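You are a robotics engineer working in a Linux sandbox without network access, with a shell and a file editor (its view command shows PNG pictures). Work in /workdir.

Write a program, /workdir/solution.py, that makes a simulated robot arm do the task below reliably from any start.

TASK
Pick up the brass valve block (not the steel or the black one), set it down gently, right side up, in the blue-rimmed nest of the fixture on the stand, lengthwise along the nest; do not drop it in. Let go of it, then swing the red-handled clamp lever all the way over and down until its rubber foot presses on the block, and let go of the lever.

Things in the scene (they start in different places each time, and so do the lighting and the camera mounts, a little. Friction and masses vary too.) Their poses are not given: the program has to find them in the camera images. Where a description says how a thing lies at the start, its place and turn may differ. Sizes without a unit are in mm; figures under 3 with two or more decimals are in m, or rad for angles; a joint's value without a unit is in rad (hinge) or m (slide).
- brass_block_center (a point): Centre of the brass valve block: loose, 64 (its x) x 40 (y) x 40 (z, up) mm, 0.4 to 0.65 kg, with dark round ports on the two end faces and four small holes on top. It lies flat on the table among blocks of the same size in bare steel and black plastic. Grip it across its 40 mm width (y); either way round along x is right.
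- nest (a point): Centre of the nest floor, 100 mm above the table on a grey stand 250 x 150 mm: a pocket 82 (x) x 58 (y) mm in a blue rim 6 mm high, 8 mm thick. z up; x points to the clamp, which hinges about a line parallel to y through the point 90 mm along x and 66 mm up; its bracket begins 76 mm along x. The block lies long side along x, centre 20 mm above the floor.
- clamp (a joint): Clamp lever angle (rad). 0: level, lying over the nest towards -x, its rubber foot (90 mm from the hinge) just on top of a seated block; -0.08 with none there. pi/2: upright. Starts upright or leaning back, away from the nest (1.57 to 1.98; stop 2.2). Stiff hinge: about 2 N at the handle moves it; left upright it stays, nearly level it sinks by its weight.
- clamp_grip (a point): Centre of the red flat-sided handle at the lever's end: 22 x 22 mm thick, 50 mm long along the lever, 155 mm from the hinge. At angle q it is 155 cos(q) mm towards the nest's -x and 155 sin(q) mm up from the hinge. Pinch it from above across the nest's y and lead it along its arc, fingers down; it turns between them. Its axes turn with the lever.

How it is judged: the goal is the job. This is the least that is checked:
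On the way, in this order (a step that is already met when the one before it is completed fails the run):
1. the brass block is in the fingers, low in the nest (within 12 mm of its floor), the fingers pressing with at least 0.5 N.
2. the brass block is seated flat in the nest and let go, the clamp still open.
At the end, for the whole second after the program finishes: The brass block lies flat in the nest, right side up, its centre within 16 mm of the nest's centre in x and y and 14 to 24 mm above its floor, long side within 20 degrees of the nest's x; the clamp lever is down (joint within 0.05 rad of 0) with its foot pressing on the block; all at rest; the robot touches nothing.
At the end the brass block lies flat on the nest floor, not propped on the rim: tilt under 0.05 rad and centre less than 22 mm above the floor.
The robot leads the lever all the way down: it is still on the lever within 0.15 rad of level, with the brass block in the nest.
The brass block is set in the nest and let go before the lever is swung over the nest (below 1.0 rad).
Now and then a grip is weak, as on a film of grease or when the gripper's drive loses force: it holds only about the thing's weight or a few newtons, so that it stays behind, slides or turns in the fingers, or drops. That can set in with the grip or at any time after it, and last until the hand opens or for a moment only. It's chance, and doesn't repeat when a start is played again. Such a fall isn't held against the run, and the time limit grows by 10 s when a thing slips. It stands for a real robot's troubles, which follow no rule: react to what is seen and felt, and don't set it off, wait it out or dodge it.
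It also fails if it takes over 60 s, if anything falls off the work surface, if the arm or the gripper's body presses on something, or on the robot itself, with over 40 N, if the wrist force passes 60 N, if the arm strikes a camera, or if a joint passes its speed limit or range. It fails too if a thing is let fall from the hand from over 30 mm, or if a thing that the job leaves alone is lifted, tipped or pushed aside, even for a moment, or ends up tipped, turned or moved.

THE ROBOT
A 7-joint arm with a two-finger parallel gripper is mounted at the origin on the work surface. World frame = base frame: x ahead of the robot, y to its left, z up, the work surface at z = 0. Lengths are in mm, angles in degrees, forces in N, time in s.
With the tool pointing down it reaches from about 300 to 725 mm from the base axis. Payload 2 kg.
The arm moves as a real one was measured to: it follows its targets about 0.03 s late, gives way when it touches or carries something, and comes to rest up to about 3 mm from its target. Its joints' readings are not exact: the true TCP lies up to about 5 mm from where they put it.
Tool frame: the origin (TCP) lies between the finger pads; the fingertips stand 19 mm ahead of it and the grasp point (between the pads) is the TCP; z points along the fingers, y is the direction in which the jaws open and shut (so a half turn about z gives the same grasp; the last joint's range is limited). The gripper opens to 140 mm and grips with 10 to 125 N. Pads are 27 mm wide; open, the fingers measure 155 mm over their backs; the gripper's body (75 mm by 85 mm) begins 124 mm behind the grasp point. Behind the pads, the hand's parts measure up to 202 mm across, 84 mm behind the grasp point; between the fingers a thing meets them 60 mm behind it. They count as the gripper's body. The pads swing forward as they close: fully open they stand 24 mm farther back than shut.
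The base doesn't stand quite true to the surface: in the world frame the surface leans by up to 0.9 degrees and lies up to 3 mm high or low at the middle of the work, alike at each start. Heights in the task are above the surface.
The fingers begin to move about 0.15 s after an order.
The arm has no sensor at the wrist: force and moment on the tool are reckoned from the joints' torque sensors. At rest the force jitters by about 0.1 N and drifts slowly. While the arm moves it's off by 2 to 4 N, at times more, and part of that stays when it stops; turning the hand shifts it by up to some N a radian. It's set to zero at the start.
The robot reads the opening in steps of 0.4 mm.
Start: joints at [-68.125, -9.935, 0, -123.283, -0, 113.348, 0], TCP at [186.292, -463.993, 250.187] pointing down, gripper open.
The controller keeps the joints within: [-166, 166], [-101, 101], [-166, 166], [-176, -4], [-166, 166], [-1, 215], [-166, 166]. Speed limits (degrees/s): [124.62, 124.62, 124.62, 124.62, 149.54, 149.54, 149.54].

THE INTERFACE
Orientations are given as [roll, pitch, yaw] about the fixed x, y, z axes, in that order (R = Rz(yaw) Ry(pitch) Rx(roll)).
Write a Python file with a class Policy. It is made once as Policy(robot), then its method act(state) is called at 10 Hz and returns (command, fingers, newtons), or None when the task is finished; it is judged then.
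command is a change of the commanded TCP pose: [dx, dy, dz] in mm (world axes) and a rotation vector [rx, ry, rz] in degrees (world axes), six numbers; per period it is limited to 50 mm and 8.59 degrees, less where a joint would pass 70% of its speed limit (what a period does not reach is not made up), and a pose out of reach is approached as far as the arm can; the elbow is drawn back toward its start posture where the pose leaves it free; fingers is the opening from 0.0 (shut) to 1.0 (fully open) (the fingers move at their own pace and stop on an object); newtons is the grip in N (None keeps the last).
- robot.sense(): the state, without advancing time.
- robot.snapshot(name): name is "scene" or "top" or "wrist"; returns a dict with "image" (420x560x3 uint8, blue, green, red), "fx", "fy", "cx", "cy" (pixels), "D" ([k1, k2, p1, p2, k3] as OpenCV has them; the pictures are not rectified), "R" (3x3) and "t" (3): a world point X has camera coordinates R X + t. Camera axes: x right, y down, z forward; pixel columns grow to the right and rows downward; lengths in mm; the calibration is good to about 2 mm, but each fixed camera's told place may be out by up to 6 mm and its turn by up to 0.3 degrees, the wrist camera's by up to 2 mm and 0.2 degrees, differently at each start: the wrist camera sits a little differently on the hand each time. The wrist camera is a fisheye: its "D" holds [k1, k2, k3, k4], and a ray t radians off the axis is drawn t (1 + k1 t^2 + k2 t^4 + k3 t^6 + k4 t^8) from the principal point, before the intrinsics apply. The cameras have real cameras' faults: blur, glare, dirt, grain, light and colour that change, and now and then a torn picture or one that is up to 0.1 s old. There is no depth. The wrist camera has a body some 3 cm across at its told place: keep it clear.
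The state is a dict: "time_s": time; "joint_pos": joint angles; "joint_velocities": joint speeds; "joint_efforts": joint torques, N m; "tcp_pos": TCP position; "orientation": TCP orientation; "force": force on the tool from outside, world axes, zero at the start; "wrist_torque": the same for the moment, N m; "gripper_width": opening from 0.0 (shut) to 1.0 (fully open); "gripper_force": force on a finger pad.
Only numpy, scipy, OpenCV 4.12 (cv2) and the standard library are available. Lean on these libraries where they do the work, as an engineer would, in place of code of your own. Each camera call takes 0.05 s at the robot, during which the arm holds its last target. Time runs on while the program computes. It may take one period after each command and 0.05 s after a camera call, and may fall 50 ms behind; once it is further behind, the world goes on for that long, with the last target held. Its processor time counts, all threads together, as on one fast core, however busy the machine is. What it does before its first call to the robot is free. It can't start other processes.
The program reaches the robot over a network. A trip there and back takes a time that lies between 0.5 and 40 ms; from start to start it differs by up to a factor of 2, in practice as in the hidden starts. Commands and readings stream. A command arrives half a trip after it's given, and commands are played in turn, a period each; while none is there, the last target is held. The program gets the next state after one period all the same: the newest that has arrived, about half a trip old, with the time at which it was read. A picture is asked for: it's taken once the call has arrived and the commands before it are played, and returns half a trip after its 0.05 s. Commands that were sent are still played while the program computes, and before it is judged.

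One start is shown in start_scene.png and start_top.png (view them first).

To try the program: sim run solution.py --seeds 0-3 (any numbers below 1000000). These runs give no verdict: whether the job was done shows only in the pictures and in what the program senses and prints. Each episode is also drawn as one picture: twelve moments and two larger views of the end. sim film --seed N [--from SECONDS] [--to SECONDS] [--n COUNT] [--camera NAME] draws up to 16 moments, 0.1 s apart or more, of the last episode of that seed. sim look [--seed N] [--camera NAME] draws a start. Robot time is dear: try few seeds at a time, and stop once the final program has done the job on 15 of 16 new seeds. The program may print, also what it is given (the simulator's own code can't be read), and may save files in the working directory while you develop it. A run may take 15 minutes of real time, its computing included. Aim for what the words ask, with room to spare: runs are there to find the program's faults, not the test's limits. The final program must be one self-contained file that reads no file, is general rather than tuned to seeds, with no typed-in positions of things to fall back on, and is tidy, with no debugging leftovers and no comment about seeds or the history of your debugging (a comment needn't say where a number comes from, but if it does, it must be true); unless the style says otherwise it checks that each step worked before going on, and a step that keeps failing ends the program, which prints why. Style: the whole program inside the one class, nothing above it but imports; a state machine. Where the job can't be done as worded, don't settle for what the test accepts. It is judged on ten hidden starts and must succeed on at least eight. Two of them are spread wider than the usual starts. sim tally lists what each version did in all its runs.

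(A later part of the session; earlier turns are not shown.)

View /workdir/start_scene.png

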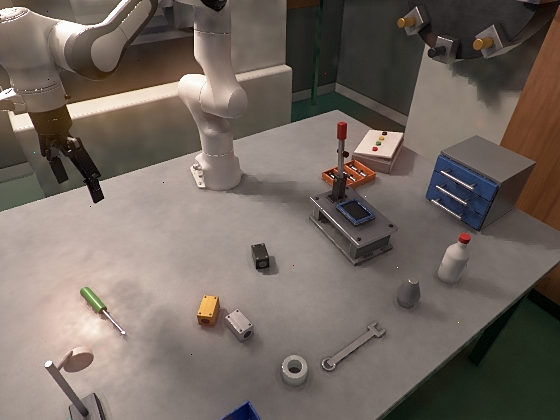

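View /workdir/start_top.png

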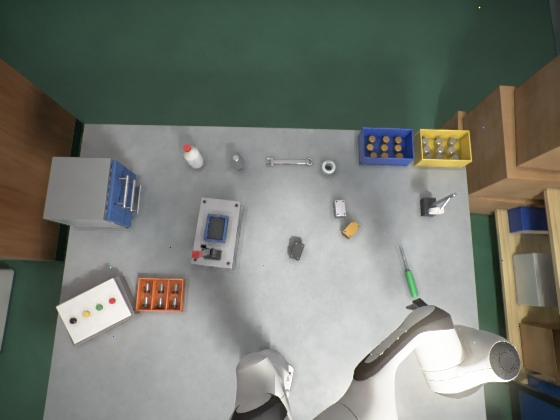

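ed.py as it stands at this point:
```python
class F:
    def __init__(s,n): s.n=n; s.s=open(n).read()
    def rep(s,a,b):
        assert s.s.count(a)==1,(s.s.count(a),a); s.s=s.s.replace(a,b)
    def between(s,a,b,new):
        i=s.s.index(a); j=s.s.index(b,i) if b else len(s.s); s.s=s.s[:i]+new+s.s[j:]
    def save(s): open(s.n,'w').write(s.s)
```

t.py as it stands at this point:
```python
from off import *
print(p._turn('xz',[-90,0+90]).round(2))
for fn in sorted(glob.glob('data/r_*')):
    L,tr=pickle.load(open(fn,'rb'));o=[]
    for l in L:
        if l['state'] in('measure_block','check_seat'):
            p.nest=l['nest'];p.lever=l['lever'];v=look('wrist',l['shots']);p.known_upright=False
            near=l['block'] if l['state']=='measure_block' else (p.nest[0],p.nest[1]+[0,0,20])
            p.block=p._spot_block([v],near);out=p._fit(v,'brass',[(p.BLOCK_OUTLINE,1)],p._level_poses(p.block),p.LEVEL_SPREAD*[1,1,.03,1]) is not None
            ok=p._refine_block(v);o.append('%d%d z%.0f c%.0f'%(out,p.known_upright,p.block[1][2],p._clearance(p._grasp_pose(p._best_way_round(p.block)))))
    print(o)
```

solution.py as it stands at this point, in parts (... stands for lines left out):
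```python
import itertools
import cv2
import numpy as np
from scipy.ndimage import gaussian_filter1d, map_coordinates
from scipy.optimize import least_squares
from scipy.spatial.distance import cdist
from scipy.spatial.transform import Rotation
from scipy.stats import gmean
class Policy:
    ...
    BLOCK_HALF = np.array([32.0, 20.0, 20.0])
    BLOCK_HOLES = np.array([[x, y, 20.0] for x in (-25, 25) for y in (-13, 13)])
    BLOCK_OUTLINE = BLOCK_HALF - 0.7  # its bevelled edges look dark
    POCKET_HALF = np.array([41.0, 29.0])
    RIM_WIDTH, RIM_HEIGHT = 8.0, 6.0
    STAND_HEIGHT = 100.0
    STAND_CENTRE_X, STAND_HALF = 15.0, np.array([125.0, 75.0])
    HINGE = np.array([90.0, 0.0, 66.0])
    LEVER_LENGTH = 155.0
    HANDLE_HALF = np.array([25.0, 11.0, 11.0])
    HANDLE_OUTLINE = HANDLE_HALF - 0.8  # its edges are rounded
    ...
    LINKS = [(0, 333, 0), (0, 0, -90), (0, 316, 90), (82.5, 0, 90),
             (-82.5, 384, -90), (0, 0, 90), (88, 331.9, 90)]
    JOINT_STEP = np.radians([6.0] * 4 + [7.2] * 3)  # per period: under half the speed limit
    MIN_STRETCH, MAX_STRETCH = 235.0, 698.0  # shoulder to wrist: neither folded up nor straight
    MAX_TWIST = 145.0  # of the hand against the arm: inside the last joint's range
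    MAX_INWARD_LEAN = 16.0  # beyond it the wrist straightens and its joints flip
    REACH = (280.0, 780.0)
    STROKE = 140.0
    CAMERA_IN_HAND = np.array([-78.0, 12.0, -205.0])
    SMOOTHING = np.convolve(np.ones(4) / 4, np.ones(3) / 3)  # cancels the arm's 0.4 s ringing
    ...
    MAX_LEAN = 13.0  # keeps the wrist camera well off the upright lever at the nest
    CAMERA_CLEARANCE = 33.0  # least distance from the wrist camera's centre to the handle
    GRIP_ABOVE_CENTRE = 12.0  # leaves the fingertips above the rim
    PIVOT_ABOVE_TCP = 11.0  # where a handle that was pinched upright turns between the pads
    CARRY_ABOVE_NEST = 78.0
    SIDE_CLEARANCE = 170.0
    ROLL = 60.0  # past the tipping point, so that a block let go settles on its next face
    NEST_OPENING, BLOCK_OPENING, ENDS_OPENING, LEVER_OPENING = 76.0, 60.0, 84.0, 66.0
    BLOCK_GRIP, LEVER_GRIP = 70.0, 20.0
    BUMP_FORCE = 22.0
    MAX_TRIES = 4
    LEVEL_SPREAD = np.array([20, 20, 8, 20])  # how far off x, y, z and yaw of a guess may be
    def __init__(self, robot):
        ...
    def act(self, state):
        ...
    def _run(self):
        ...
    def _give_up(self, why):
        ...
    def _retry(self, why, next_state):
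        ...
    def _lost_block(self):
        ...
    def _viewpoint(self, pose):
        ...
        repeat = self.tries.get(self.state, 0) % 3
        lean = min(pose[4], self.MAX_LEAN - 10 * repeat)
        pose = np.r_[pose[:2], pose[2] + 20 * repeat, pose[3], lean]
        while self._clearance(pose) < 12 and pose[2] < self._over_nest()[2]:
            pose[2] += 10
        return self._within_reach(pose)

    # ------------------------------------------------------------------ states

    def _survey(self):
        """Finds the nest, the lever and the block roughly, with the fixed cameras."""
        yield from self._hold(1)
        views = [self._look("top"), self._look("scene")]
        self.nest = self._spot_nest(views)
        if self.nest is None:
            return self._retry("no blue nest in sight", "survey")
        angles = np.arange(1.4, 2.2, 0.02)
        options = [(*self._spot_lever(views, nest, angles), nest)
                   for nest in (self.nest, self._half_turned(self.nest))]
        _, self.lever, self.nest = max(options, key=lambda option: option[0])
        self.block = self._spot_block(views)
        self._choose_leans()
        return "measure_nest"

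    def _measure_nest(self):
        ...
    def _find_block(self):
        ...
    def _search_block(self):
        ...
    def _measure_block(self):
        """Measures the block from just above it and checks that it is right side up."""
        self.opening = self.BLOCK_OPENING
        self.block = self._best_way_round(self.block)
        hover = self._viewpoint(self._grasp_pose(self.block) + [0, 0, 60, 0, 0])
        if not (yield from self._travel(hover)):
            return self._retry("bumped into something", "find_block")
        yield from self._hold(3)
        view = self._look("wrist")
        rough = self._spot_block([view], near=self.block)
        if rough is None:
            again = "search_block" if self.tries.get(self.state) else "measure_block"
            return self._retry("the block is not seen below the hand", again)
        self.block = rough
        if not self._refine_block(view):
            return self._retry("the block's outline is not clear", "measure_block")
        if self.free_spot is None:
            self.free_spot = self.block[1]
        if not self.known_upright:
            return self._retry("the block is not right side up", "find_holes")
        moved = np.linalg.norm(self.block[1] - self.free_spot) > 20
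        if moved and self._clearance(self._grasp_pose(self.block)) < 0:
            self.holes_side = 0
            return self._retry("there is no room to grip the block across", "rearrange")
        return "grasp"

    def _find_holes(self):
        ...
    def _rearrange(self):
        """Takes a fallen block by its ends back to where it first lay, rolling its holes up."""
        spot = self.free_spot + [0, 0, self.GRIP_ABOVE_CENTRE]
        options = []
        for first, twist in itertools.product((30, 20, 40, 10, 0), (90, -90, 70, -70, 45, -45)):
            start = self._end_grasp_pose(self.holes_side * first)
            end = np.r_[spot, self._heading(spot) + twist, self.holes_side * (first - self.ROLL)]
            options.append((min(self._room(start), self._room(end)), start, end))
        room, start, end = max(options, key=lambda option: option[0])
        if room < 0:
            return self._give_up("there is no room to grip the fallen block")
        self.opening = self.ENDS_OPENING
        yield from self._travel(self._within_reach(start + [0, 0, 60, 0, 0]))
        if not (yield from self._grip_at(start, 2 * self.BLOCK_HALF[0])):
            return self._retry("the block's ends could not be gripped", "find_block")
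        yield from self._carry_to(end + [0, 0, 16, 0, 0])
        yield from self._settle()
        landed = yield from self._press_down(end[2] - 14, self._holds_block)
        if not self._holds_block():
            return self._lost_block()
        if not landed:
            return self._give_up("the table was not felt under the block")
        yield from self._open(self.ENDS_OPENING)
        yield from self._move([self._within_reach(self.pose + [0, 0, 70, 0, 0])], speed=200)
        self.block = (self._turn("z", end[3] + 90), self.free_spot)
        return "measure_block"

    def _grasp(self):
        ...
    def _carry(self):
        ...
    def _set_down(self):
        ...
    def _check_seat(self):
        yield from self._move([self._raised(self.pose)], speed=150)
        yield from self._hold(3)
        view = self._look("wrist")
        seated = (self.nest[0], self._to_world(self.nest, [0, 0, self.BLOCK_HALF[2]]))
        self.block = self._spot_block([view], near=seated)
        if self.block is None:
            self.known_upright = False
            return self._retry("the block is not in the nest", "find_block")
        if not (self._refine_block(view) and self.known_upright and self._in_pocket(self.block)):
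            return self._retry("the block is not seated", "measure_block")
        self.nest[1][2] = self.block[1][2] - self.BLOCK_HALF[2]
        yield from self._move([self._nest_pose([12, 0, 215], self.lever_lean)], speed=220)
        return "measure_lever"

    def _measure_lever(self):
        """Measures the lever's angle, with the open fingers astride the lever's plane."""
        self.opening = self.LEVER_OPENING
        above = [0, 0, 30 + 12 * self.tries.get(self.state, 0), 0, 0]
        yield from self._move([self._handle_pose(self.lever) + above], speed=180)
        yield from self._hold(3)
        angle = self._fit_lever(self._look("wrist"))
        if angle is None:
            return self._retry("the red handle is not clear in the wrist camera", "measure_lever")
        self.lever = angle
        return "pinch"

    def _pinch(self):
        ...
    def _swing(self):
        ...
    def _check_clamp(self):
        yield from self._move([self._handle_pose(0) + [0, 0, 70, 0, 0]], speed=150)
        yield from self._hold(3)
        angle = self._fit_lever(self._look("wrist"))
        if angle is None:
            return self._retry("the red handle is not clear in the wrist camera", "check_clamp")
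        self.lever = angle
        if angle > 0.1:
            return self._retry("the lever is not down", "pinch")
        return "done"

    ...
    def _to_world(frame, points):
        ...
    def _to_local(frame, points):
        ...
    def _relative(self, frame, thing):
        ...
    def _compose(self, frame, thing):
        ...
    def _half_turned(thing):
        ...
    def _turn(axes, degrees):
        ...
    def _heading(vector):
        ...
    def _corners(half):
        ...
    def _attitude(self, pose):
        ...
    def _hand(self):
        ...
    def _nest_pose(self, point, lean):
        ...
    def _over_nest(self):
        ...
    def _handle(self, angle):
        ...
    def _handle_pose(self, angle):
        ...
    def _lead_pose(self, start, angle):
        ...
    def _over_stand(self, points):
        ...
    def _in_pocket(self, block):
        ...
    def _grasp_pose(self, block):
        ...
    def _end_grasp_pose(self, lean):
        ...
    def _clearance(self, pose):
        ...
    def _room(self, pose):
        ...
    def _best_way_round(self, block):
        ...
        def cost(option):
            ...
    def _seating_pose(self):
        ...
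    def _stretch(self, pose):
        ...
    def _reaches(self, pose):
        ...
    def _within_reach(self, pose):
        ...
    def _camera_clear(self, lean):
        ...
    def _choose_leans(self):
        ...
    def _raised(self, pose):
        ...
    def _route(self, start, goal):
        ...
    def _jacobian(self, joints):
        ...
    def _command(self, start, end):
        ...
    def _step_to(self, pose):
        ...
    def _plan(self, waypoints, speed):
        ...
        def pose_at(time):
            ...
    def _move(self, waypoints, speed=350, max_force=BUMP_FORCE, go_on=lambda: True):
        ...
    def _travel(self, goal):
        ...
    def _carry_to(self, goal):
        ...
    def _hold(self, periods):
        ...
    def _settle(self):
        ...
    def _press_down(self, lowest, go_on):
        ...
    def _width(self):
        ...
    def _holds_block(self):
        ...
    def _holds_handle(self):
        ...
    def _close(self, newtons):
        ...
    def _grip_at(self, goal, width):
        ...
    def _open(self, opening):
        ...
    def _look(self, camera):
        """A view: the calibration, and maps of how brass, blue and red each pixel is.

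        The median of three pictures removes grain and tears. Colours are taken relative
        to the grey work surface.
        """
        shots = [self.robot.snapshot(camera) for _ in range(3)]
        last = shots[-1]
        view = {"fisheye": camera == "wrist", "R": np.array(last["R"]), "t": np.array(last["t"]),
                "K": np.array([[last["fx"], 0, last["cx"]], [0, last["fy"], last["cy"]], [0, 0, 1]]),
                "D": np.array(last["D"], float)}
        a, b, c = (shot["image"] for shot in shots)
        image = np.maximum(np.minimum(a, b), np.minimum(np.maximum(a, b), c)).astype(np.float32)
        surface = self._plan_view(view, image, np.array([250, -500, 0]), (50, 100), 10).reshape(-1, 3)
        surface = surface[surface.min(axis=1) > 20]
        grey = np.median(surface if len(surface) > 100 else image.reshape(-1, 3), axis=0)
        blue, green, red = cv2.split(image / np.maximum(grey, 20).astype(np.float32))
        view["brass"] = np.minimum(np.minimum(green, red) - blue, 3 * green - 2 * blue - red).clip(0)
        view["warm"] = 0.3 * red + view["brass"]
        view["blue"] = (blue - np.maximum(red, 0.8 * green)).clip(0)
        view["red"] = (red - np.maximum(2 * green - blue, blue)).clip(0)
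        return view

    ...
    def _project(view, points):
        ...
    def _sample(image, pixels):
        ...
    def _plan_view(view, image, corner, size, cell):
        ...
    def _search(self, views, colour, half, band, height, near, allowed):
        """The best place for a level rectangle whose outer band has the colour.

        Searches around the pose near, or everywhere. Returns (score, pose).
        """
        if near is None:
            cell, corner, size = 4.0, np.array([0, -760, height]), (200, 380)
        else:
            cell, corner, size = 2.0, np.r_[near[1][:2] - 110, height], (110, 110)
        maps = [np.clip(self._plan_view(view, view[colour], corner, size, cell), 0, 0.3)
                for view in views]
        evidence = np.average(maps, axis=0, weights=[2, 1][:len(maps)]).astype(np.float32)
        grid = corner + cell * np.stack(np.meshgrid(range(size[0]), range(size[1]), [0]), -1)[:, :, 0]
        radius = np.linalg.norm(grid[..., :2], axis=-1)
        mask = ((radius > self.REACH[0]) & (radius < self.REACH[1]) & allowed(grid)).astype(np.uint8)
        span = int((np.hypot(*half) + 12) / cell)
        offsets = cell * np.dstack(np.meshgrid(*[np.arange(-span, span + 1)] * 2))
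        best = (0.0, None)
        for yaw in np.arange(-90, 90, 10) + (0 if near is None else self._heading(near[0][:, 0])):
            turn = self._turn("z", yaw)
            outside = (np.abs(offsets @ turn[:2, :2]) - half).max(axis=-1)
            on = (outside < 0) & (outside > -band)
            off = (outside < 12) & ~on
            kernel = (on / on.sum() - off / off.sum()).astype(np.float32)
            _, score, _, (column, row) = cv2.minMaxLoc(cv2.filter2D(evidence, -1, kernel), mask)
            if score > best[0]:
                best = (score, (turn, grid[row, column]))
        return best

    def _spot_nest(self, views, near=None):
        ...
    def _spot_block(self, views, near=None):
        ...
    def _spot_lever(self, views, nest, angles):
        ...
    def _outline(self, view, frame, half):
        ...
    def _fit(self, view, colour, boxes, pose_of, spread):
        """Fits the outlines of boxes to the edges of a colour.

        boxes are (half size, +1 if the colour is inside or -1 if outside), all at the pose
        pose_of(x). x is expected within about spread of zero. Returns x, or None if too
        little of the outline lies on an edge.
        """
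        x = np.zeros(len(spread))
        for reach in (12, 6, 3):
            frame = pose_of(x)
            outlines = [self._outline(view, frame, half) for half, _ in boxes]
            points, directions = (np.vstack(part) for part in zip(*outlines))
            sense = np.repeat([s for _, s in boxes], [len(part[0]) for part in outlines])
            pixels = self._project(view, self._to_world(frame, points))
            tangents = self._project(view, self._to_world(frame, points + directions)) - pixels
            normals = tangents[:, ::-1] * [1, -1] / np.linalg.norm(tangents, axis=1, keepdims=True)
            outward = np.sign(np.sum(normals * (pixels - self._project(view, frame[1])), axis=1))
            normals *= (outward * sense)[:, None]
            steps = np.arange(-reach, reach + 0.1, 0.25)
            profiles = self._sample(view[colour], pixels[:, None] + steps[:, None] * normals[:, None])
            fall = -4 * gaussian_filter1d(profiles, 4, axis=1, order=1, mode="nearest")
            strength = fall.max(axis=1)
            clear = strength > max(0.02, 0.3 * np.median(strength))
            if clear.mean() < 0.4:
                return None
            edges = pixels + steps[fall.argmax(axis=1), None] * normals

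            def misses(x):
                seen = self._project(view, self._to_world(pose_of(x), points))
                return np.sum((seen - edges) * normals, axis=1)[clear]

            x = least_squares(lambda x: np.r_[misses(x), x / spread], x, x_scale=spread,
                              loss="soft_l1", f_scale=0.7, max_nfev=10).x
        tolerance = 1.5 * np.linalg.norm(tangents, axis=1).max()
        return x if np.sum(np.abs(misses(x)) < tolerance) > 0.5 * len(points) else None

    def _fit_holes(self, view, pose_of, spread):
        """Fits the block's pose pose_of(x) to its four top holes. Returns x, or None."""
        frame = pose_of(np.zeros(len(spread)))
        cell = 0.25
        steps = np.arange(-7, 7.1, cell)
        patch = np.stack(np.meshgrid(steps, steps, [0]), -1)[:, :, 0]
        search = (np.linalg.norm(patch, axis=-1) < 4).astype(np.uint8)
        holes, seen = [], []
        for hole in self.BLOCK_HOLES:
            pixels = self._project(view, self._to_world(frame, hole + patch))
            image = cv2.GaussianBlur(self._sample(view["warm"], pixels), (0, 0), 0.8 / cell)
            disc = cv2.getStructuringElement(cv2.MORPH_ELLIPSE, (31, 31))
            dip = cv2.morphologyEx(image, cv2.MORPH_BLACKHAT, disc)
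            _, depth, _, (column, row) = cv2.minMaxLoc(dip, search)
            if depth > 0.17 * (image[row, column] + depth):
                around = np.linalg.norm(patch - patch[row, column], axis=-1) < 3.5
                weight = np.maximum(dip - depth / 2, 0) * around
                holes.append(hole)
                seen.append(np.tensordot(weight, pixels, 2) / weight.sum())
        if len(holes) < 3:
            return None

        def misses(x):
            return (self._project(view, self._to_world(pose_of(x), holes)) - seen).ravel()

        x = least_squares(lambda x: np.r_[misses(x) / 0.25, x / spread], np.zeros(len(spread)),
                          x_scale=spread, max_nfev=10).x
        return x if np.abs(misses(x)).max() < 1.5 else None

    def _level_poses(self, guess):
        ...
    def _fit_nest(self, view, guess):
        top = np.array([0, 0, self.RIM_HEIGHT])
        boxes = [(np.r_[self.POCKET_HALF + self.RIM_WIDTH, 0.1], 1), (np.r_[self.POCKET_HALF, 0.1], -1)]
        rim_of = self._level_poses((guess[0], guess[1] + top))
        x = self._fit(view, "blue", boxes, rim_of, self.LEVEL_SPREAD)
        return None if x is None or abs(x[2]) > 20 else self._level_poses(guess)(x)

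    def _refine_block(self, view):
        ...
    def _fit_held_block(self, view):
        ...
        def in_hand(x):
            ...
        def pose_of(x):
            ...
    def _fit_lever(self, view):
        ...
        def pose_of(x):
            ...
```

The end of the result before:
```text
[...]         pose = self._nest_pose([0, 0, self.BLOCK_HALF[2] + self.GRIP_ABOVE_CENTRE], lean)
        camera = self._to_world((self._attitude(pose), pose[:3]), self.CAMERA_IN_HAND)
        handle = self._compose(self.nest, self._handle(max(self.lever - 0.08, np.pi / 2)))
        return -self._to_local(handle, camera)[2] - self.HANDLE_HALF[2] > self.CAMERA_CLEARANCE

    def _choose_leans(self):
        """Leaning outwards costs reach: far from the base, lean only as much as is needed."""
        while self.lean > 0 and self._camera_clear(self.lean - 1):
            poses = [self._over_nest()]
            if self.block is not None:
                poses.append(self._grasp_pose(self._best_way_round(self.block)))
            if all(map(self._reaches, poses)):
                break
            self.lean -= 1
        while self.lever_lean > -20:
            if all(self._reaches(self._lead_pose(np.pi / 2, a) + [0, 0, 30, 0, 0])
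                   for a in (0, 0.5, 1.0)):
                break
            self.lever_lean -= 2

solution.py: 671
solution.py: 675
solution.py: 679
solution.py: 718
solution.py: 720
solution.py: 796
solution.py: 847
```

```bash
cd /workdir; python3 - <<'E'
from ed import F
f=F('solution.py')
f.between("        angles = np.arange(1.4","        self.block = self._spot_block(views)",'''        options = []
        for nest in (self.nest, self._half_turned(self.nest)):
            twist = (self._heading(-nest[0][:, 0]) - self._heading(nest[1]) + 180) % 360 - 180
            if abs(twist) < self.MAX_TWIST:
                options.append((*self._spot_lever(views, nest, np.arange(1.4, 2.2, 0.02)), nest))
        score, self.lever, self.nest = max(options, key=lambda option: option[0])
        if score < 0.02:
            return self._retry("no raised red handle in sight on the robot's side", "survey")
''')
f.rep('''        yield from self._move([self._raised(self.pose)], speed=150)
''','''        """Rises and checks that the block lies right side up, wholly inside the pocket."""
        yield from self._move([self._viewpoint(self._over_nest())], speed=150)
''')
f.rep('''        if not (self._refine_block(view) and self.known_upright and self._in_pocket(self.block)):
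''','''        if not self._refine_block(view):
            return self._retry("the block's outline is not clear", "check_seat")
        if not (self.known_upright and self._in_pocket(self.block)):
''')
f.between("        above = [0, 0, 30 + 12","        if angle is None","        angle = yield from self._see_lever(30)\n")
f.between("        yield from self._move([self._handle_pose(0) +","        if angle is None",'''        """Rises clear of the handle and checks that the lever has stayed down."""
        angle = yield from self._see_lever(70)
''')
f.rep('''    # ------------------------------------------------------------------ states
''','''    def _see_lever(self, height):
        """Measures the lever's angle from above the handle, from higher up at each repeat."""
        height += 15 * self.tries.get(self.state, 0)
        yield from self._move([self._handle_pose(self.lever) + [0, 0, height, 0, 0]], speed=170)
        yield from self._hold(3)
        return self._fit_lever(self._look("wrist"))

    # ------------------------------------------------------------------ states
''')
f.rep('''        view = {"fisheye": camera == "wrist", "R": np.array(last["R"]), "t": np.array(last["t"]),
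                "K": np.array([[last["fx"], 0, last["cx"]], [0, last["fy"], last["cy"]], [0, 0, 1]]),
                "D": np.array(last["D"], float)}
''','''        view = {key: np.array(last[key], float) for key in ("R", "t", "D")}
        view["K"] = np.array([[last["fx"], 0, last["cx"]], [0, last["fy"], last["cy"]], [0, 0, 1]])
        view["fisheye"] = camera == "wrist"
''')
f.rep('''        surface = self._plan_view(view, image, np.array([250, -500, 0]), (50, 100), 10).reshape(-1, 3)
        surface = surface[surface.min(axis=1) > 20]
''','''        surface = self._plan_view(view, image, np.array([250, -500, 0]), (50, 100), 10)
        surface = surface[surface.min(axis=2) > 20]
''')
f.rep('''        view["brass"] = np.minimum(np.minimum(green, red) - blue, 3 * green - 2 * blue - red).clip(0)
''','''        yellow = np.minimum(green, red) - blue
        view["brass"] = np.minimum(yellow, 3 * green - 2 * blue - red).clip(0)  # but not orange
''')
f.rep('''        grid = corner + cell * np.stack(np.meshgrid(range(size[0]), range(size[1]), [0]), -1)[:, :, 0]
''','''        grid = corner + cell * np.dstack(np.meshgrid(range(size[0]), range(size[1]), [0]))
''')
f.rep('''        mask = ((radius > self.REACH[0]) & (radius < self.REACH[1]) & allowed(grid)).astype(np.uint8)
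''','''        mask = np.uint8((radius > self.REACH[0]) & (radius < self.REACH[1]) & allowed(grid))
''')
f.rep("np.stack(np.meshgrid(steps, steps, [0]), -1)[:, :, 0]","np.dstack(np.meshgrid(steps, steps, [0]))")
f.rep('''            profiles = self._sample(view[colour], pixels[:, None] + steps[:, None] * normals[:, None])
''','''            across = pixels[:, None] + steps[:, None] * normals[:, None]
            profiles = self._sample(view[colour], across)
''')
f.rep('''        boxes = [(np.r_[self.POCKET_HALF + self.RIM_WIDTH, 0.1], 1), (np.r_[self.POCKET_HALF, 0.1], -1)]
''','''        boxes = [(np.r_[self.POCKET_HALF + self.RIM_WIDTH, 0.1], 1),
                 (np.r_[self.POCKET_HALF, 0.1], -1)]
''')
f.save()
E
awk 'length>100{print FILENAME": "FNR}' solution.py; sed -n '/- motion/,$p' solution.py; python3 t.py | tail -4
```

```bash
cd /workdir; sim run solution.py --seeds 100-107
```

```text
    # ------------------------------------------------------------------ motion

    def _command(self, start, end):
        turn = Rotation.from_matrix(self._attitude(end) @ self._attitude(start).T)
        return np.r_[end[:3] - start[:3], turn.as_rotvec(degrees=True)]

    def _step_to(self, pose):
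        command, self.pose = self._command(self.pose, pose), pose
        return command

    def _plan(self, waypoints, speed):
        """One pose per period along the waypoints: smooth, and slow enough for every joint."""
        knots = np.array([self.pose, *waypoints])
        legs = np.diff(knots, axis=0)
        periods = np.maximum(np.linalg.norm(legs[:, :3], axis=1) / (0.1 * speed),
                             np.abs(legs[:, 3:]).max(axis=1) / 6.0)
        clock = np.r_[0, np.cumsum(periods + 1e-6)]

        def pose_at(time):
            return np.array([np.interp(time, clock, column) for column in knots.T])

        joints, time, poses = np.radians(self.sensed["joint_pos"]), 0.0, [self.pose]
        while time < clock[-1]:
            twist = self._command(poses[-1], pose_at(time + 1))
            twist[3:] = np.radians(twist[3:])
            step = np.linalg.pinv(self._jacobian(joints)) @ twist
            share = 1 / np.clip(np.max(np.abs(step) / self.JOINT_STEP), 1, 5)
            joints, time = joints + share * step, time + share
            poses.append(pose_at(time))
        pad = len(self.SMOOTHING) - 1
        padded = np.pad(poses, ((pad - 1, pad), (0, 0)), "edge")
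        return np.transpose([np.convolve(column, self.SMOOTHING, "valid") for column in padded.T])

    def _move(self, waypoints, speed=350, max_force=BUMP_FORCE, go_on=lambda: True):
        """Follows the waypoints. Returns False if a bump or go_on() stopped it early."""
        if np.abs(np.array(waypoints) - self.pose).max() < 0.3:
            return True
        start_force, behind = np.array(self.sensed["force"]), [self.pose] * 3
        for pose in self._plan(waypoints, speed):
            if not go_on():
                return False
            if np.linalg.norm(self.sensed["force"] - start_force) > max_force:
                yield self._step_to(behind[-3])
                yield from self._hold(2)
                return False
            behind.append(self.pose)
            yield self._step_to(pose)
        return True

    def _travel(self, goal):
        return (yield from self._move(self._route(self.pose, goal)))

    def _carry_to(self, goal):
        lifted = self._within_reach(self.pose + [0, 0, 45, 0, 0])
        path = [lifted] + self._route(lifted, goal)
        return (yield from self._move(path, speed=250, go_on=self._holds_block))

    def _hold(self, periods):
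        for _ in range(periods):
            yield np.zeros(6)

    def _settle(self):
        """Takes out the offset with which the arm comes to rest."""
        for _ in range(3):
            yield from self._hold(2)
            turn, position = self._hand()
            twist = Rotation.from_matrix(self._attitude(self.pose) @ turn.T).as_rotvec(degrees=True)
            error = np.r_[self.pose[:3] - position, twist]
            if np.linalg.norm(error) < 1.2:
                return
            for _ in range(3):
                yield error / 3

    def _press_down(self, lowest, go_on):
        """Creeps down. Returns True once the hand is pushed back, False at the height lowest."""
        forces = []
        while self.pose[2] > lowest and go_on():
            forces.append(self.sensed["force"][2])
            if forces[-1] - np.median(forces[:5]) > 6.0:
                return True
            yield self._step_to(self.pose - [0, 0, 1.3, 0, 0])
        return False

    def _width(self):
        return self.sensed["gripper_width"] * self.STROKE

    def _holds_block(self):
        return self._width() > self.BLOCK_HALF[1]

    def _holds_handle(self):
        return abs(self._width() - 2 * self.HANDLE_HALF[1]) < 4

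    def _close(self, newtons):
        self.opening, self.grip = 0.0, newtons
        yield from self._hold(4)
        for _ in range(10):
            before = self._width()
            yield from self._hold(1)
            if abs(self._width() - before) < 0.5:
                return

    def _grip_at(self, goal, width):
        """Comes down on the block and closes. True if the fingers stop at the given width."""
        yield from self._move([self._within_reach(goal + [0, 0, 40, 0, 0])], speed=120)
        yield from self._settle()
        if not (yield from self._move([goal], speed=80, max_force=14)):
            return False
        yield from self._settle()
        yield from self._close(self.BLOCK_GRIP)
        return abs(self._width() - width) < 7

    def _open(self, opening):
        self.opening = opening
        for _ in range(15):
            yield from self._hold(1)
            if self._width() > opening - 3:
                return

    # ------------------------------------------------------------------ vision

    def _look(self, camera):
        """A view: the calibration, and maps of how brass, blue and red each pixel is.

        The median of three pictures removes grain and tears. Colours are taken relative
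        to the grey work surface.
        """
        shots = [self.robot.snapshot(camera) for _ in range(3)]
        last = shots[-1]
        view = {key: np.array(last[key], float) for key in ("R", "t", "D")}
        view["K"] = np.array([[last["fx"], 0, last["cx"]], [0, last["fy"], last["cy"]], [0, 0, 1]])
        view["fisheye"] = camera == "wrist"
        a, b, c = (shot["image"] for shot in shots)
        image = np.maximum(np.minimum(a, b), np.minimum(np.maximum(a, b), c)).astype(np.float32)
        surface = self._plan_view(view, image, np.array([250, -500, 0]), (50, 100), 10)
        surface = surface[surface.min(axis=2) > 20]
        grey = np.median(surface if len(surface) > 100 else image.reshape(-1, 3), axis=0)
        blue, green, red = cv2.split(image / np.maximum(grey, 20).astype(np.float32))
        yellow = np.minimum(green, red) - blue
        view["brass"] = np.minimum(yellow, 3 * green - 2 * blue - red).clip(0)  # but not orange
        view["warm"] = 0.3 * red + view["brass"]
        view["blue"] = (blue - np.maximum(red, 0.8 * green)).clip(0)
        view["red"] = (red - np.maximum(2 * green - blue, blue)).clip(0)
        return view

    @staticmethod
    def _project(view, points):
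        """Pixel coordinates of world points."""
        rays = (np.reshape(points, (-1, 3)) @ view["R"].T + view["t"])[:, None]
        project = cv2.fisheye.projectPoints if view["fisheye"] else cv2.projectPoints
        pixels = project(rays, np.zeros(3), np.zeros(3), view["K"], view["D"])[0]
        return pixels.reshape(*np.shape(points)[:-1], 2)

    @staticmethod
    def _sample(image, pixels):
        return map_coordinates(image, [pixels[..., 1], pixels[..., 0]], order=1)

    @staticmethod
    def _plan_view(view, image, corner, size, cell):
        """The image laid onto a level grid that starts at corner: columns along x, rows along y."""
        to_ray = np.c_[view["R"][:, :2] * cell, view["R"] @ corner + view["t"]]
        lens = cv2.fisheye if view["fisheye"] else cv2
        maps = lens.initUndistortRectifyMap(view["K"], view["D"], np.linalg.inv(to_ray), np.eye(3),
                                            size, cv2.CV_32FC1)
        return cv2.remap(image, *maps, cv2.INTER_LINEAR)

    def _search(self, views, colour, half, band, height, near, allowed):
        """The best place for a level rectangle whose outer band has the colour.

        Searches around the pose near, or everywhere. Returns (score, pose).
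        """
        if near is None:
            cell, corner, size = 4.0, np.array([0, -760, height]), (200, 380)
        else:
            cell, corner, size = 2.0, np.r_[near[1][:2] - 110, height], (110, 110)
        maps = [np.clip(self._plan_view(view, view[colour], corner, size, cell), 0, 0.3)
                for view in views]
        evidence = np.average(maps, axis=0, weights=[2, 1][:len(maps)]).astype(np.float32)
        grid = corner + cell * np.dstack(np.meshgrid(range(size[0]), range(size[1]), [0]))
        radius = np.linalg.norm(grid[..., :2], axis=-1)
        mask = np.uint8((radius > self.REACH[0]) & (radius < self.REACH[1]) & allowed(grid))
        span = int((np.hypot(*half) + 12) / cell)
        offsets = cell * np.dstack(np.meshgrid(*[np.arange(-span, span + 1)] * 2))
        best = (0.0, None)
        for yaw in np.arange(-90, 90, 10) + (0 if near is None else self._heading(near[0][:, 0])):
            turn = self._turn("z", yaw)
            outside = (np.abs(offsets @ turn[:2, :2]) - half).max(axis=-1)
            on = (outside < 0) & (outside > -band)
            off = (outside < 12) & ~on
            kernel = (on / on.sum() - off / off.sum()).astype(np.float32)
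            _, score, _, (column, row) = cv2.minMaxLoc(cv2.filter2D(evidence, -1, kernel), mask)
            if score > best[0]:
                best = (score, (turn, grid[row, column]))
        return best

    def _spot_nest(self, views, near=None):
        height = self.STAND_HEIGHT + self.RIM_HEIGHT
        score, rim = self._search(views, "blue", self.POCKET_HALF + self.RIM_WIDTH, self.RIM_WIDTH,
                                  height, near, lambda grid: True)
        return None if score < 0.04 else (rim[0], rim[1] - [0, 0, self.RIM_HEIGHT])

    def _spot_block(self, views, near=None):
        """The block's rough pose, on the table or on the stand."""
        found = []
        for on_stand in (False, True):
            top = 2 * self.BLOCK_HALF[2] + (self.nest[1][2] if on_stand else 0)
            found.append(self._search(views, "brass", self.BLOCK_HALF[:2], np.inf, top - 5, near,
                                      lambda grid: self._over_stand(grid) == on_stand))
        score, block = max(found, key=lambda option: option[0])
        if score < (0.1 if near is None else 0.05):
            return None
        return block[0], block[1] - [0, 0, self.BLOCK_HALF[2] - 5]

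    def _spot_lever(self, views, nest, angles):
        """The lever angle at which the handle looks reddest in all views: (score, angle)."""
        body = np.array(list(itertools.product((-0.8, 0, 0.8), repeat=3))) * self.HANDLE_HALF
        points = self._to_world(nest, [self._to_world(self._handle(a), body) for a in angles])
        redness = [self._sample(cv2.GaussianBlur(np.minimum(view["red"], 0.4), (0, 0), 2),
                                self._project(view, points)).mean(axis=1) for view in views]
        scores = gmean(np.array(redness) + 0.005)
        return scores.max(), angles[scores.argmax()]

    def _outline(self, view, frame, half):
        """Points, and directions, along the edges that form a box's outline in the view."""
        eye = self._to_local(frame, -view["R"].T @ view["t"])
        points, directions = [], []
        for along in range(3):
            i, j = (along + 1) % 3, (along + 2) % 3
            seen_length = half[along] * np.hypot(eye[i], eye[j]) / np.linalg.norm(eye)
            for side_i, side_j in itertools.product((-1, 1), repeat=2):
                if (side_i * eye[i] > half[i]) == (side_j * eye[j] > half[j]):
                    continue
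                for place in np.linspace(-0.75, 0.75, int(seen_length / 2)):
                    points.append(np.roll([place, side_i, side_j], along) * half)
                    directions.append(np.eye(3)[along])
        return np.array(points), np.array(directions)

    def _fit(self, view, colour, boxes, pose_of, spread):
        """Fits the outlines of boxes to the edges of a colour.

        boxes are (half size, +1 if the colour is inside or -1 if outside), all at the pose
        pose_of(x). x is expected within about spread of zero. Returns x, or None if too
        little of the outline lies on an edge.
        """
        x = np.zeros(len(spread))
        for reach in (12, 6, 3):
            frame = pose_of(x)
            outlines = [self._outline(view, frame, half) for half, _ in boxes]
            points, directions = (np.vstack(part) for part in zip(*outlines))
            sense = np.repeat([s for _, s in boxes], [len(part[0]) for part in outlines])
            pixels = self._project(view, self._to_world(frame, points))
            tangents = self._project(view, self._to_world(frame, points + directions)) - pixels
            normals = tangents[:, ::-1] * [1, -1] / np.linalg.norm(tangents, axis=1, keepdims=True)
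            outward = np.sign(np.sum(normals * (pixels - self._project(view, frame[1])), axis=1))
            normals *= (outward * sense)[:, None]
            steps = np.arange(-reach, reach + 0.1, 0.25)
            across = pixels[:, None] + steps[:, None] * normals[:, None]
            profiles = self._sample(view[colour], across)
            fall = -4 * gaussian_filter1d(profiles, 4, axis=1, order=1, mode="nearest")
            strength = fall.max(axis=1)
            clear = strength > max(0.02, 0.3 * np.median(strength))
            if clear.mean() < 0.4:
                return None
            edges = pixels + steps[fall.argmax(axis=1), None] * normals

            def misses(x):
                seen = self._project(view, self._to_world(pose_of(x), points))
                return np.sum((seen - edges) * normals, axis=1)[clear]

            x = least_squares(lambda x: np.r_[misses(x), x / spread], x, x_scale=spread,
                              loss="soft_l1", f_scale=0.7, max_nfev=10).x
        tolerance = 1.5 * np.linalg.norm(tangents, axis=1).max()
        return x if np.sum(np.abs(misses(x)) < tolerance) > 0.5 * len(points) else None

    def _fit_holes(self, view, pose_of, spread):
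        """Fits the block's pose pose_of(x) to its four top holes. Returns x, or None."""
        frame = pose_of(np.zeros(len(spread)))
        cell = 0.25
        steps = np.arange(-7, 7.1, cell)
        patch = np.dstack(np.meshgrid(steps, steps, [0]))
        search = (np.linalg.norm(patch, axis=-1) < 4).astype(np.uint8)
        holes, seen = [], []
        for hole in self.BLOCK_HOLES:
            pixels = self._project(view, self._to_world(frame, hole + patch))
            image = cv2.GaussianBlur(self._sample(view["warm"], pixels), (0, 0), 0.8 / cell)
            disc = cv2.getStructuringElement(cv2.MORPH_ELLIPSE, (31, 31))
            dip = cv2.morphologyEx(image, cv2.MORPH_BLACKHAT, disc)
            _, depth, _, (column, row) = cv2.minMaxLoc(dip, search)
            if depth > 0.17 * (image[row, column] + depth):
                around = np.linalg.norm(patch - patch[row, column], axis=-1) < 3.5
                weight = np.maximum(dip - depth / 2, 0) * around
                holes.append(hole)
                seen.append(np.tensordot(weight, pixels, 2) / weight.sum())
        if len(holes) < 3:
            return None

        def misses(x):
            return (self._project(view, self._to_world(pose_of(x), holes)) - seen).ravel()

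        x = least_squares(lambda x: np.r_[misses(x) / 0.25, x / spread], np.zeros(len(spread)),
                          x_scale=spread, max_nfev=10).x
        return x if np.abs(misses(x)).max() < 1.5 else None

    def _level_poses(self, guess):
        return lambda x: (self._turn("z", x[3]) @ guess[0], guess[1] + x[:3])

    def _fit_nest(self, view, guess):
        top = np.array([0, 0, self.RIM_HEIGHT])
        boxes = [(np.r_[self.POCKET_HALF + self.RIM_WIDTH, 0.1], 1),
                 (np.r_[self.POCKET_HALF, 0.1], -1)]
        rim_of = self._level_poses((guess[0], guess[1] + top))
        x = self._fit(view, "blue", boxes, rim_of, self.LEVEL_SPREAD)
        return None if x is None or abs(x[2]) > 20 else self._level_poses(guess)(x)

    def _refine_block(self, view):
        """Refines the block's pose by its outline, then its holes. False if neither fits.

        Only the holes give a good height, and only they show that it is right side up.
        """
        pose_of = self._level_poses(self.block)
        outline = self._fit(view, "brass", [(self.BLOCK_OUTLINE, 1)], pose_of,
                            self.LEVEL_SPREAD * [1, 1, 0.03, 1])
        if outline is not None:
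            self.block = pose_of(outline)
        pose_of = self._level_poses(self.block)
        holes = self._fit_holes(view, pose_of, self.LEVEL_SPREAD)
        if holes is not None:
            self.block, self.known_upright = pose_of(holes), True
        return outline is not None or holes is not None

    def _fit_held_block(self, view):
        """The block's pose in the hand: between the pads it can slide, and turn about y."""
        hand, spread = self._hand(), np.array([10, 2, 10, 10])

        def in_hand(x):
            return self._turn("y", x[3]) @ self.in_hand[0], self.in_hand[1] + x[:3]

        def pose_of(x):
            return self._compose(hand, in_hand(x))

        fine = self._fit_holes(view, pose_of, spread)
        if fine is not None:
            return in_hand(fine)
        rough = self._fit(view, "brass", [(self.BLOCK_OUTLINE, 1)], pose_of, spread)
        if rough is None:
            return None
        fine = self._fit_holes(view, lambda x: pose_of(rough + x), spread)
        return None if fine is None else in_hand(rough + fine)

    def _fit_lever(self, view):
        score, rough = self._spot_lever([view], self.nest, np.arange(-0.1, 2.2, 0.02))

        def pose_of(x):
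            turn, centre = self._handle(rough + x[0])
            return self._compose(self.nest, (turn, centre + [x[1], x[2], 0]))

        x = self._fit(view, "red", [(self.HANDLE_OUTLINE, 1)], pose_of, np.array([0.2, 0.5, 3]))
        return None if score < 0.08 or x is None else rough + x[0]
['11 z19 c306', '11 z115 c18']
['11 z22 c345', '10 z20 c-14']
['11 z21 c184', '10 z20 c99', '10 z20 c211', '00 z20 c233', '11 z22 c253', '11 z117 c18']
['11 z22 c345', '10 z20 c-8', '11 z20 c275', '11 z118 c18']
```

```text
seed 100: ran (32.63 s, 0.12 s of it while the program computed)
  peaks (forces smoothed over 0.04 s; joint_speed as a share of its limit): {'wrist_N': 12.57, 'joint_speed': 0.31}
  printed:
    Done: the block is seated and clamped.
seed 101: ran (32.43 s, 0.14 s of it while the program computed)
  peaks (forces smoothed over 0.04 s; joint_speed as a share of its limit): {'wrist_N': 11.83, 'joint_speed': 0.46}
  printed:
    Done: the block is seated and clamped.
seed 102: ran (30.82 s, 0.13 s of it while the program computed)
  peaks (forces smoothed over 0.04 s; joint_speed as a share of its limit): {'wrist_N': 8.93, 'joint_speed': 0.29}
  printed:
    Done: the block is seated and clamped.
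seed 103: ran (31.15 s, 0.13 s of it while the program computed)
  peaks (forces smoothed over 0.04 s; joint_speed as a share of its limit): {'wrist_N': 11.42, 'joint_speed': 0.5}
  printed:
    Done: the block is seated and clamped.
seed 104: ran (30.27 s, 0.15 s of it while the program computed)
  peaks (forces smoothed over 0.04 s; joint_speed as a share of its limit): {'wrist_N': 10.66, 'joint_speed': 0.29}
  printed:
    Done: the block is seated and clamped.
seed 105: ran (32.85 s, 0.16 s of it while the program computed)
  peaks (forces smoothed over 0.04 s; joint_speed as a share of its limit): {'wrist_N': 12.97, 'joint_speed': 0.49}
  printed:
    Done: the block is seated and clamped.
seed 106: ran (33.53 s, 0.13 s of it while the program computed)
  peaks (forces smoothed over 0.04 s; joint_speed as a share of its limit): {'wrist_N': 11.55, 'joint_speed': 0.49}
  printed:
    Done: the block is seated and clamped.
seed 107: ran (31.68 s, 0.13 s of it while the program computed)
  peaks (forces smoothed over 0.04 s; joint_speed as a share of its limit): {'wrist_N': 14.22, 'joint_speed': 0.47}
  printed:
    Done: the block is seated and clamped.
seed 100 drawn, picture: /workdir/pics/film_41_100.png
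seed 101 drawn, picture: /workdir/pics/film_41_101.png
seed 102 drawn, picture: /workdir/pics/film_41_102.png
seed 103 drawn, picture: /workdir/pics/film_41_103.png
seed 104 drawn, picture: /workdir/pics/film_41_104.png
seed 105 drawn, picture: /workdir/pics/film_41_105.png
seed 106 drawn, picture: /workdir/pics/film_41_106.png
seed 107 drawn, picture: /workdir/pics/film_41_107.png
8 run
```

```bash
cd /workdir; sim run solution.py --seeds 108-115 | grep -v drawn; python3 -c "
import cv2,numpy as np,glob
I=[cv2.imread(glob.glob(f'pics/film_*_{s}.png')[0])[675:] for s in range(100,116)]
cv2.imwrite('a.png',np.vstack([np.hstack([cv2.resize(i[30:290,210:410],None,fx=1.1,fy=1.1) for i in I[k:k+8]]) for k in (0,8)]))
J=[np.vstack([cv2.imread(glob.glob(f'pics/film_*_{s}.png')[0])[a:a+225,b:b+300] for a,b in ((0,0),(450,900))]) for s in range(100,116)]
cv2.imwrite('b.png',np.vstack([np.hstack([j[:,30:280] for j in J[k:k+8]]) for k in (0,8)]))"; sim tally | tail -15
```

View /workdir/a.png

View /workdir/b.png

```text
seed 108: ran (33.2 s, 0.12 s of it while the program computed)
  peaks (forces smoothed over 0.04 s; joint_speed as a share of its limit): {'wrist_N': 12.0, 'joint_speed': 0.32}
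  printed:
    Done: the block is seated and clamped.
seed 109: ran (30.68 s, 0.12 s of it while the program computed)
  peaks (forces smoothed over 0.04 s; joint_speed as a share of its limit): {'wrist_N': 11.47, 'joint_speed': 0.39}
  printed:
    Done: the block is seated and clamped.
seed 110: ran (32.12 s, 0.12 s of it while the program computed)
  peaks (forces smoothed over 0.04 s; joint_speed as a share of its limit): {'wrist_N': 11.47, 'joint_speed': 0.32}
  printed:
    Done: the block is seated and clamped.
seed 111: ran (32.61 s, 0.11 s of it while the program computed)
  peaks (forces smoothed over 0.04 s; joint_speed as a share of its limit): {'wrist_N': 10.81, 'joint_speed': 0.38}
  printed:
    Done: the block is seated and clamped.
seed 112: ran (33.06 s, 0.16 s of it while the program computed)
  peaks (forces smoothed over 0.04 s; joint_speed as a share of its limit): {'wrist_N': 12.04, 'joint_speed': 0.44}
  printed:
    Done: the block is seated and clamped.
seed 113: ran (31.67 s, 0.14 s of it while the program computed)
  peaks (forces smoothed over 0.04 s; joint_speed as a share of its limit): {'wrist_N': 11.65, 'joint_speed': 0.34}
  printed:
    Done: the block is seated and clamped.
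seed 114: ran (31.44 s, 0.14 s of it while the program computed)
  peaks (forces smoothed over 0.04 s; joint_speed as a share of its limit): {'wrist_N': 11.95, 'joint_speed': 0.33}
  printed:
    Done: the block is seated and clamped.
seed 115: ran (31.63 s, 0.14 s of it while the program computed)
  peaks (forces smoothed over 0.04 s; joint_speed as a share of its limit): {'wrist_N': 9.55, 'joint_speed': 0.35}
  printed:
    Done: the block is seated and clamped.
8 run
versions 1-7: 15 runs
version 8, dev_13.py: 1 runs, on seeds 13; peak wrist force 9 N, highest fall 0 mm, largest shift of a thing to be left alone 0 mm
version 9, dev.py: 8 runs, on seeds 14-21; peak wrist force 14 N, highest fall 0 mm, largest shift of a thing to be left alone 0 mm
version 10, dev_15.py: 1 runs, on seeds 15; peak wrist force 8 N, highest fall 80 mm, largest shift of a thing to be left alone 0 mm
version 11, dev_7.py: 1 runs, on seeds 7; peak wrist force 12 N, highest fall 20 mm, largest shift of a thing to be left alone 0 mm
version 12, dev_22.py: 1 runs, on seeds 22; peak wrist force 10 N, highest fall 0 mm, largest shift of a thing to be left alone 0 mm
version 13, dev_15.py: 1 runs, on seeds 15; peak wrist force 13 N, highest fall 68 mm, largest shift of a thing to be left alone 0 mm
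version 14, dev_23.py: 1 runs, on seeds 23; peak wrist force 24 N, highest fall 117 mm, largest shift of a thing to be left alone 0 mm
version 15, dev_15.py: 1 runs, on seeds 15; peak wrist force 13 N, highest fall 61 mm, largest shift of a thing to be left alone 0 mm
version 16, dev_23.py: 1 runs, on seeds 23; peak wrist force 13 N, highest fall 104 mm, largest shift of a thing to be left alone 1 mm
version 17, dev_15.py: 1 runs, on seeds 15; peak wrist force 8 N, highest fall 62 mm, largest shift of a thing to be left alone 0 mm
version 18, dev_23.py: 1 runs, on seeds 23; peak wrist force 13 N, highest fall 116 mm, largest shift of a thing to be left alone 0 mm
version 19, solution.py as it stands: 16 runs, on seeds 100-115; peak wrist force 14 N, highest fall 0 mm, largest shift of a thing to be left alone 0 mm
```

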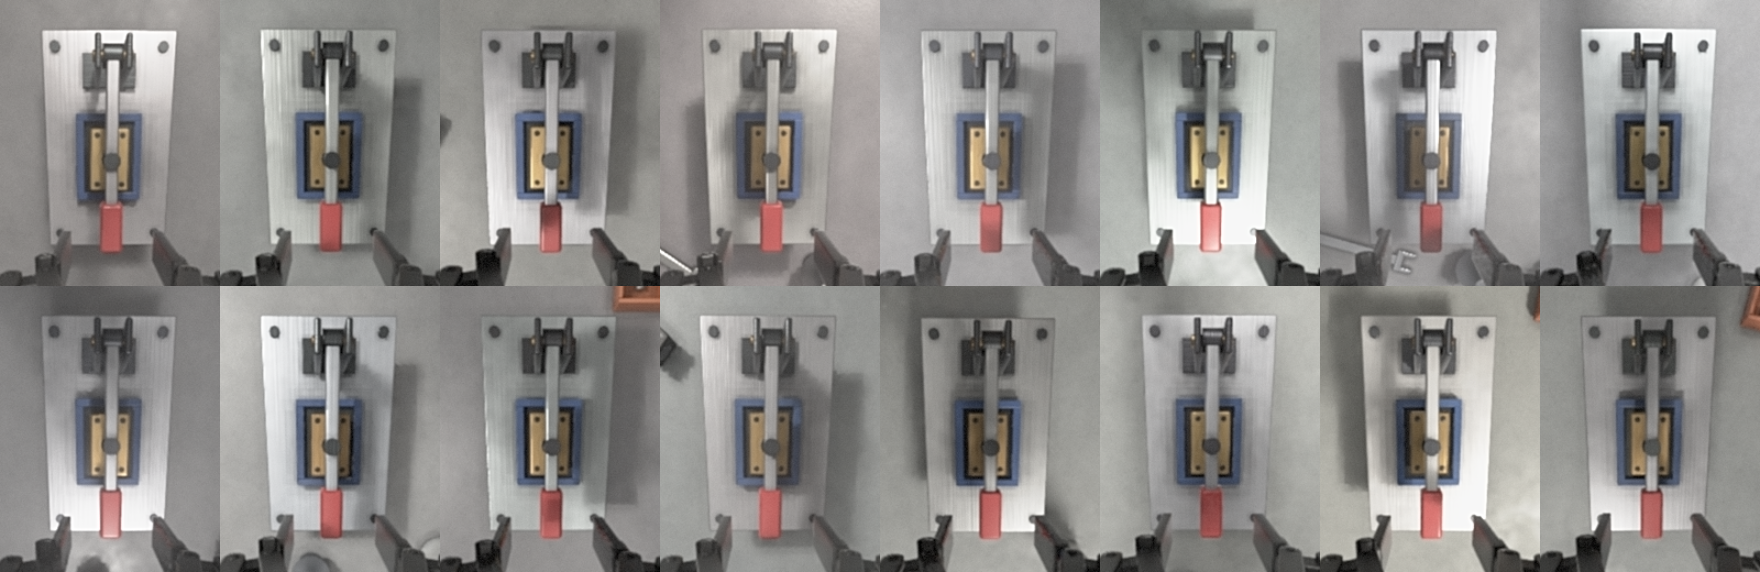

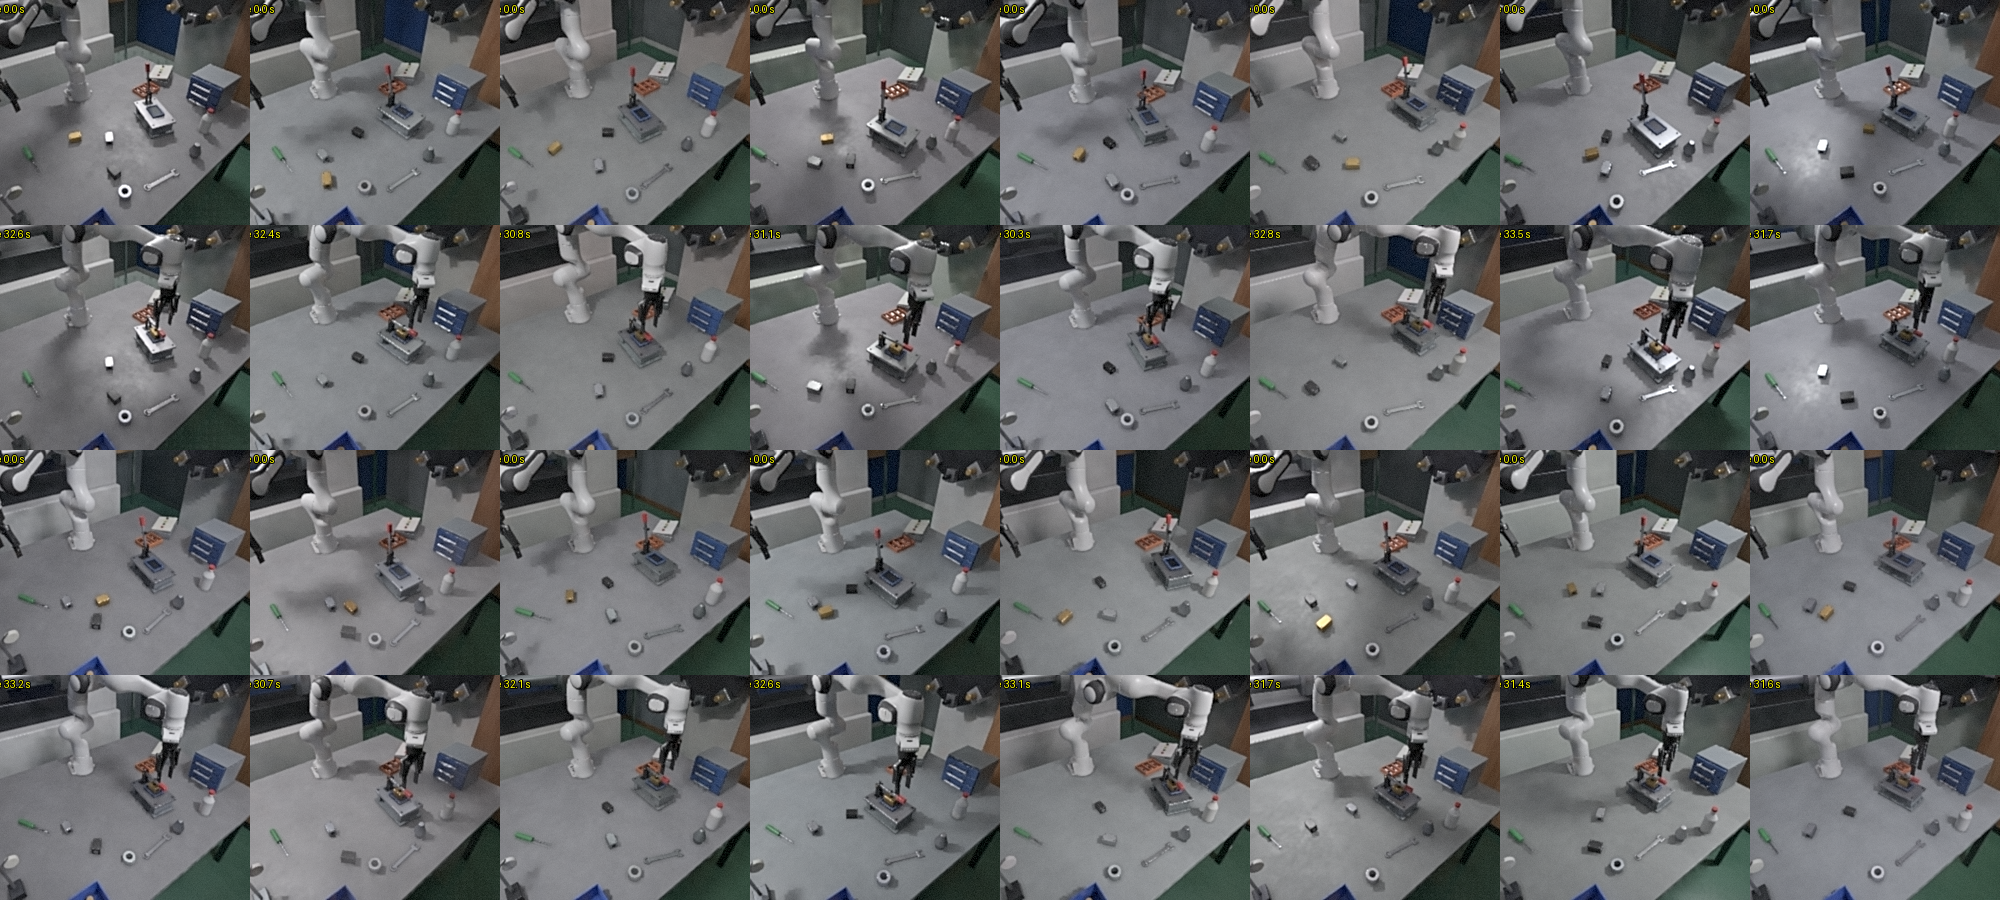

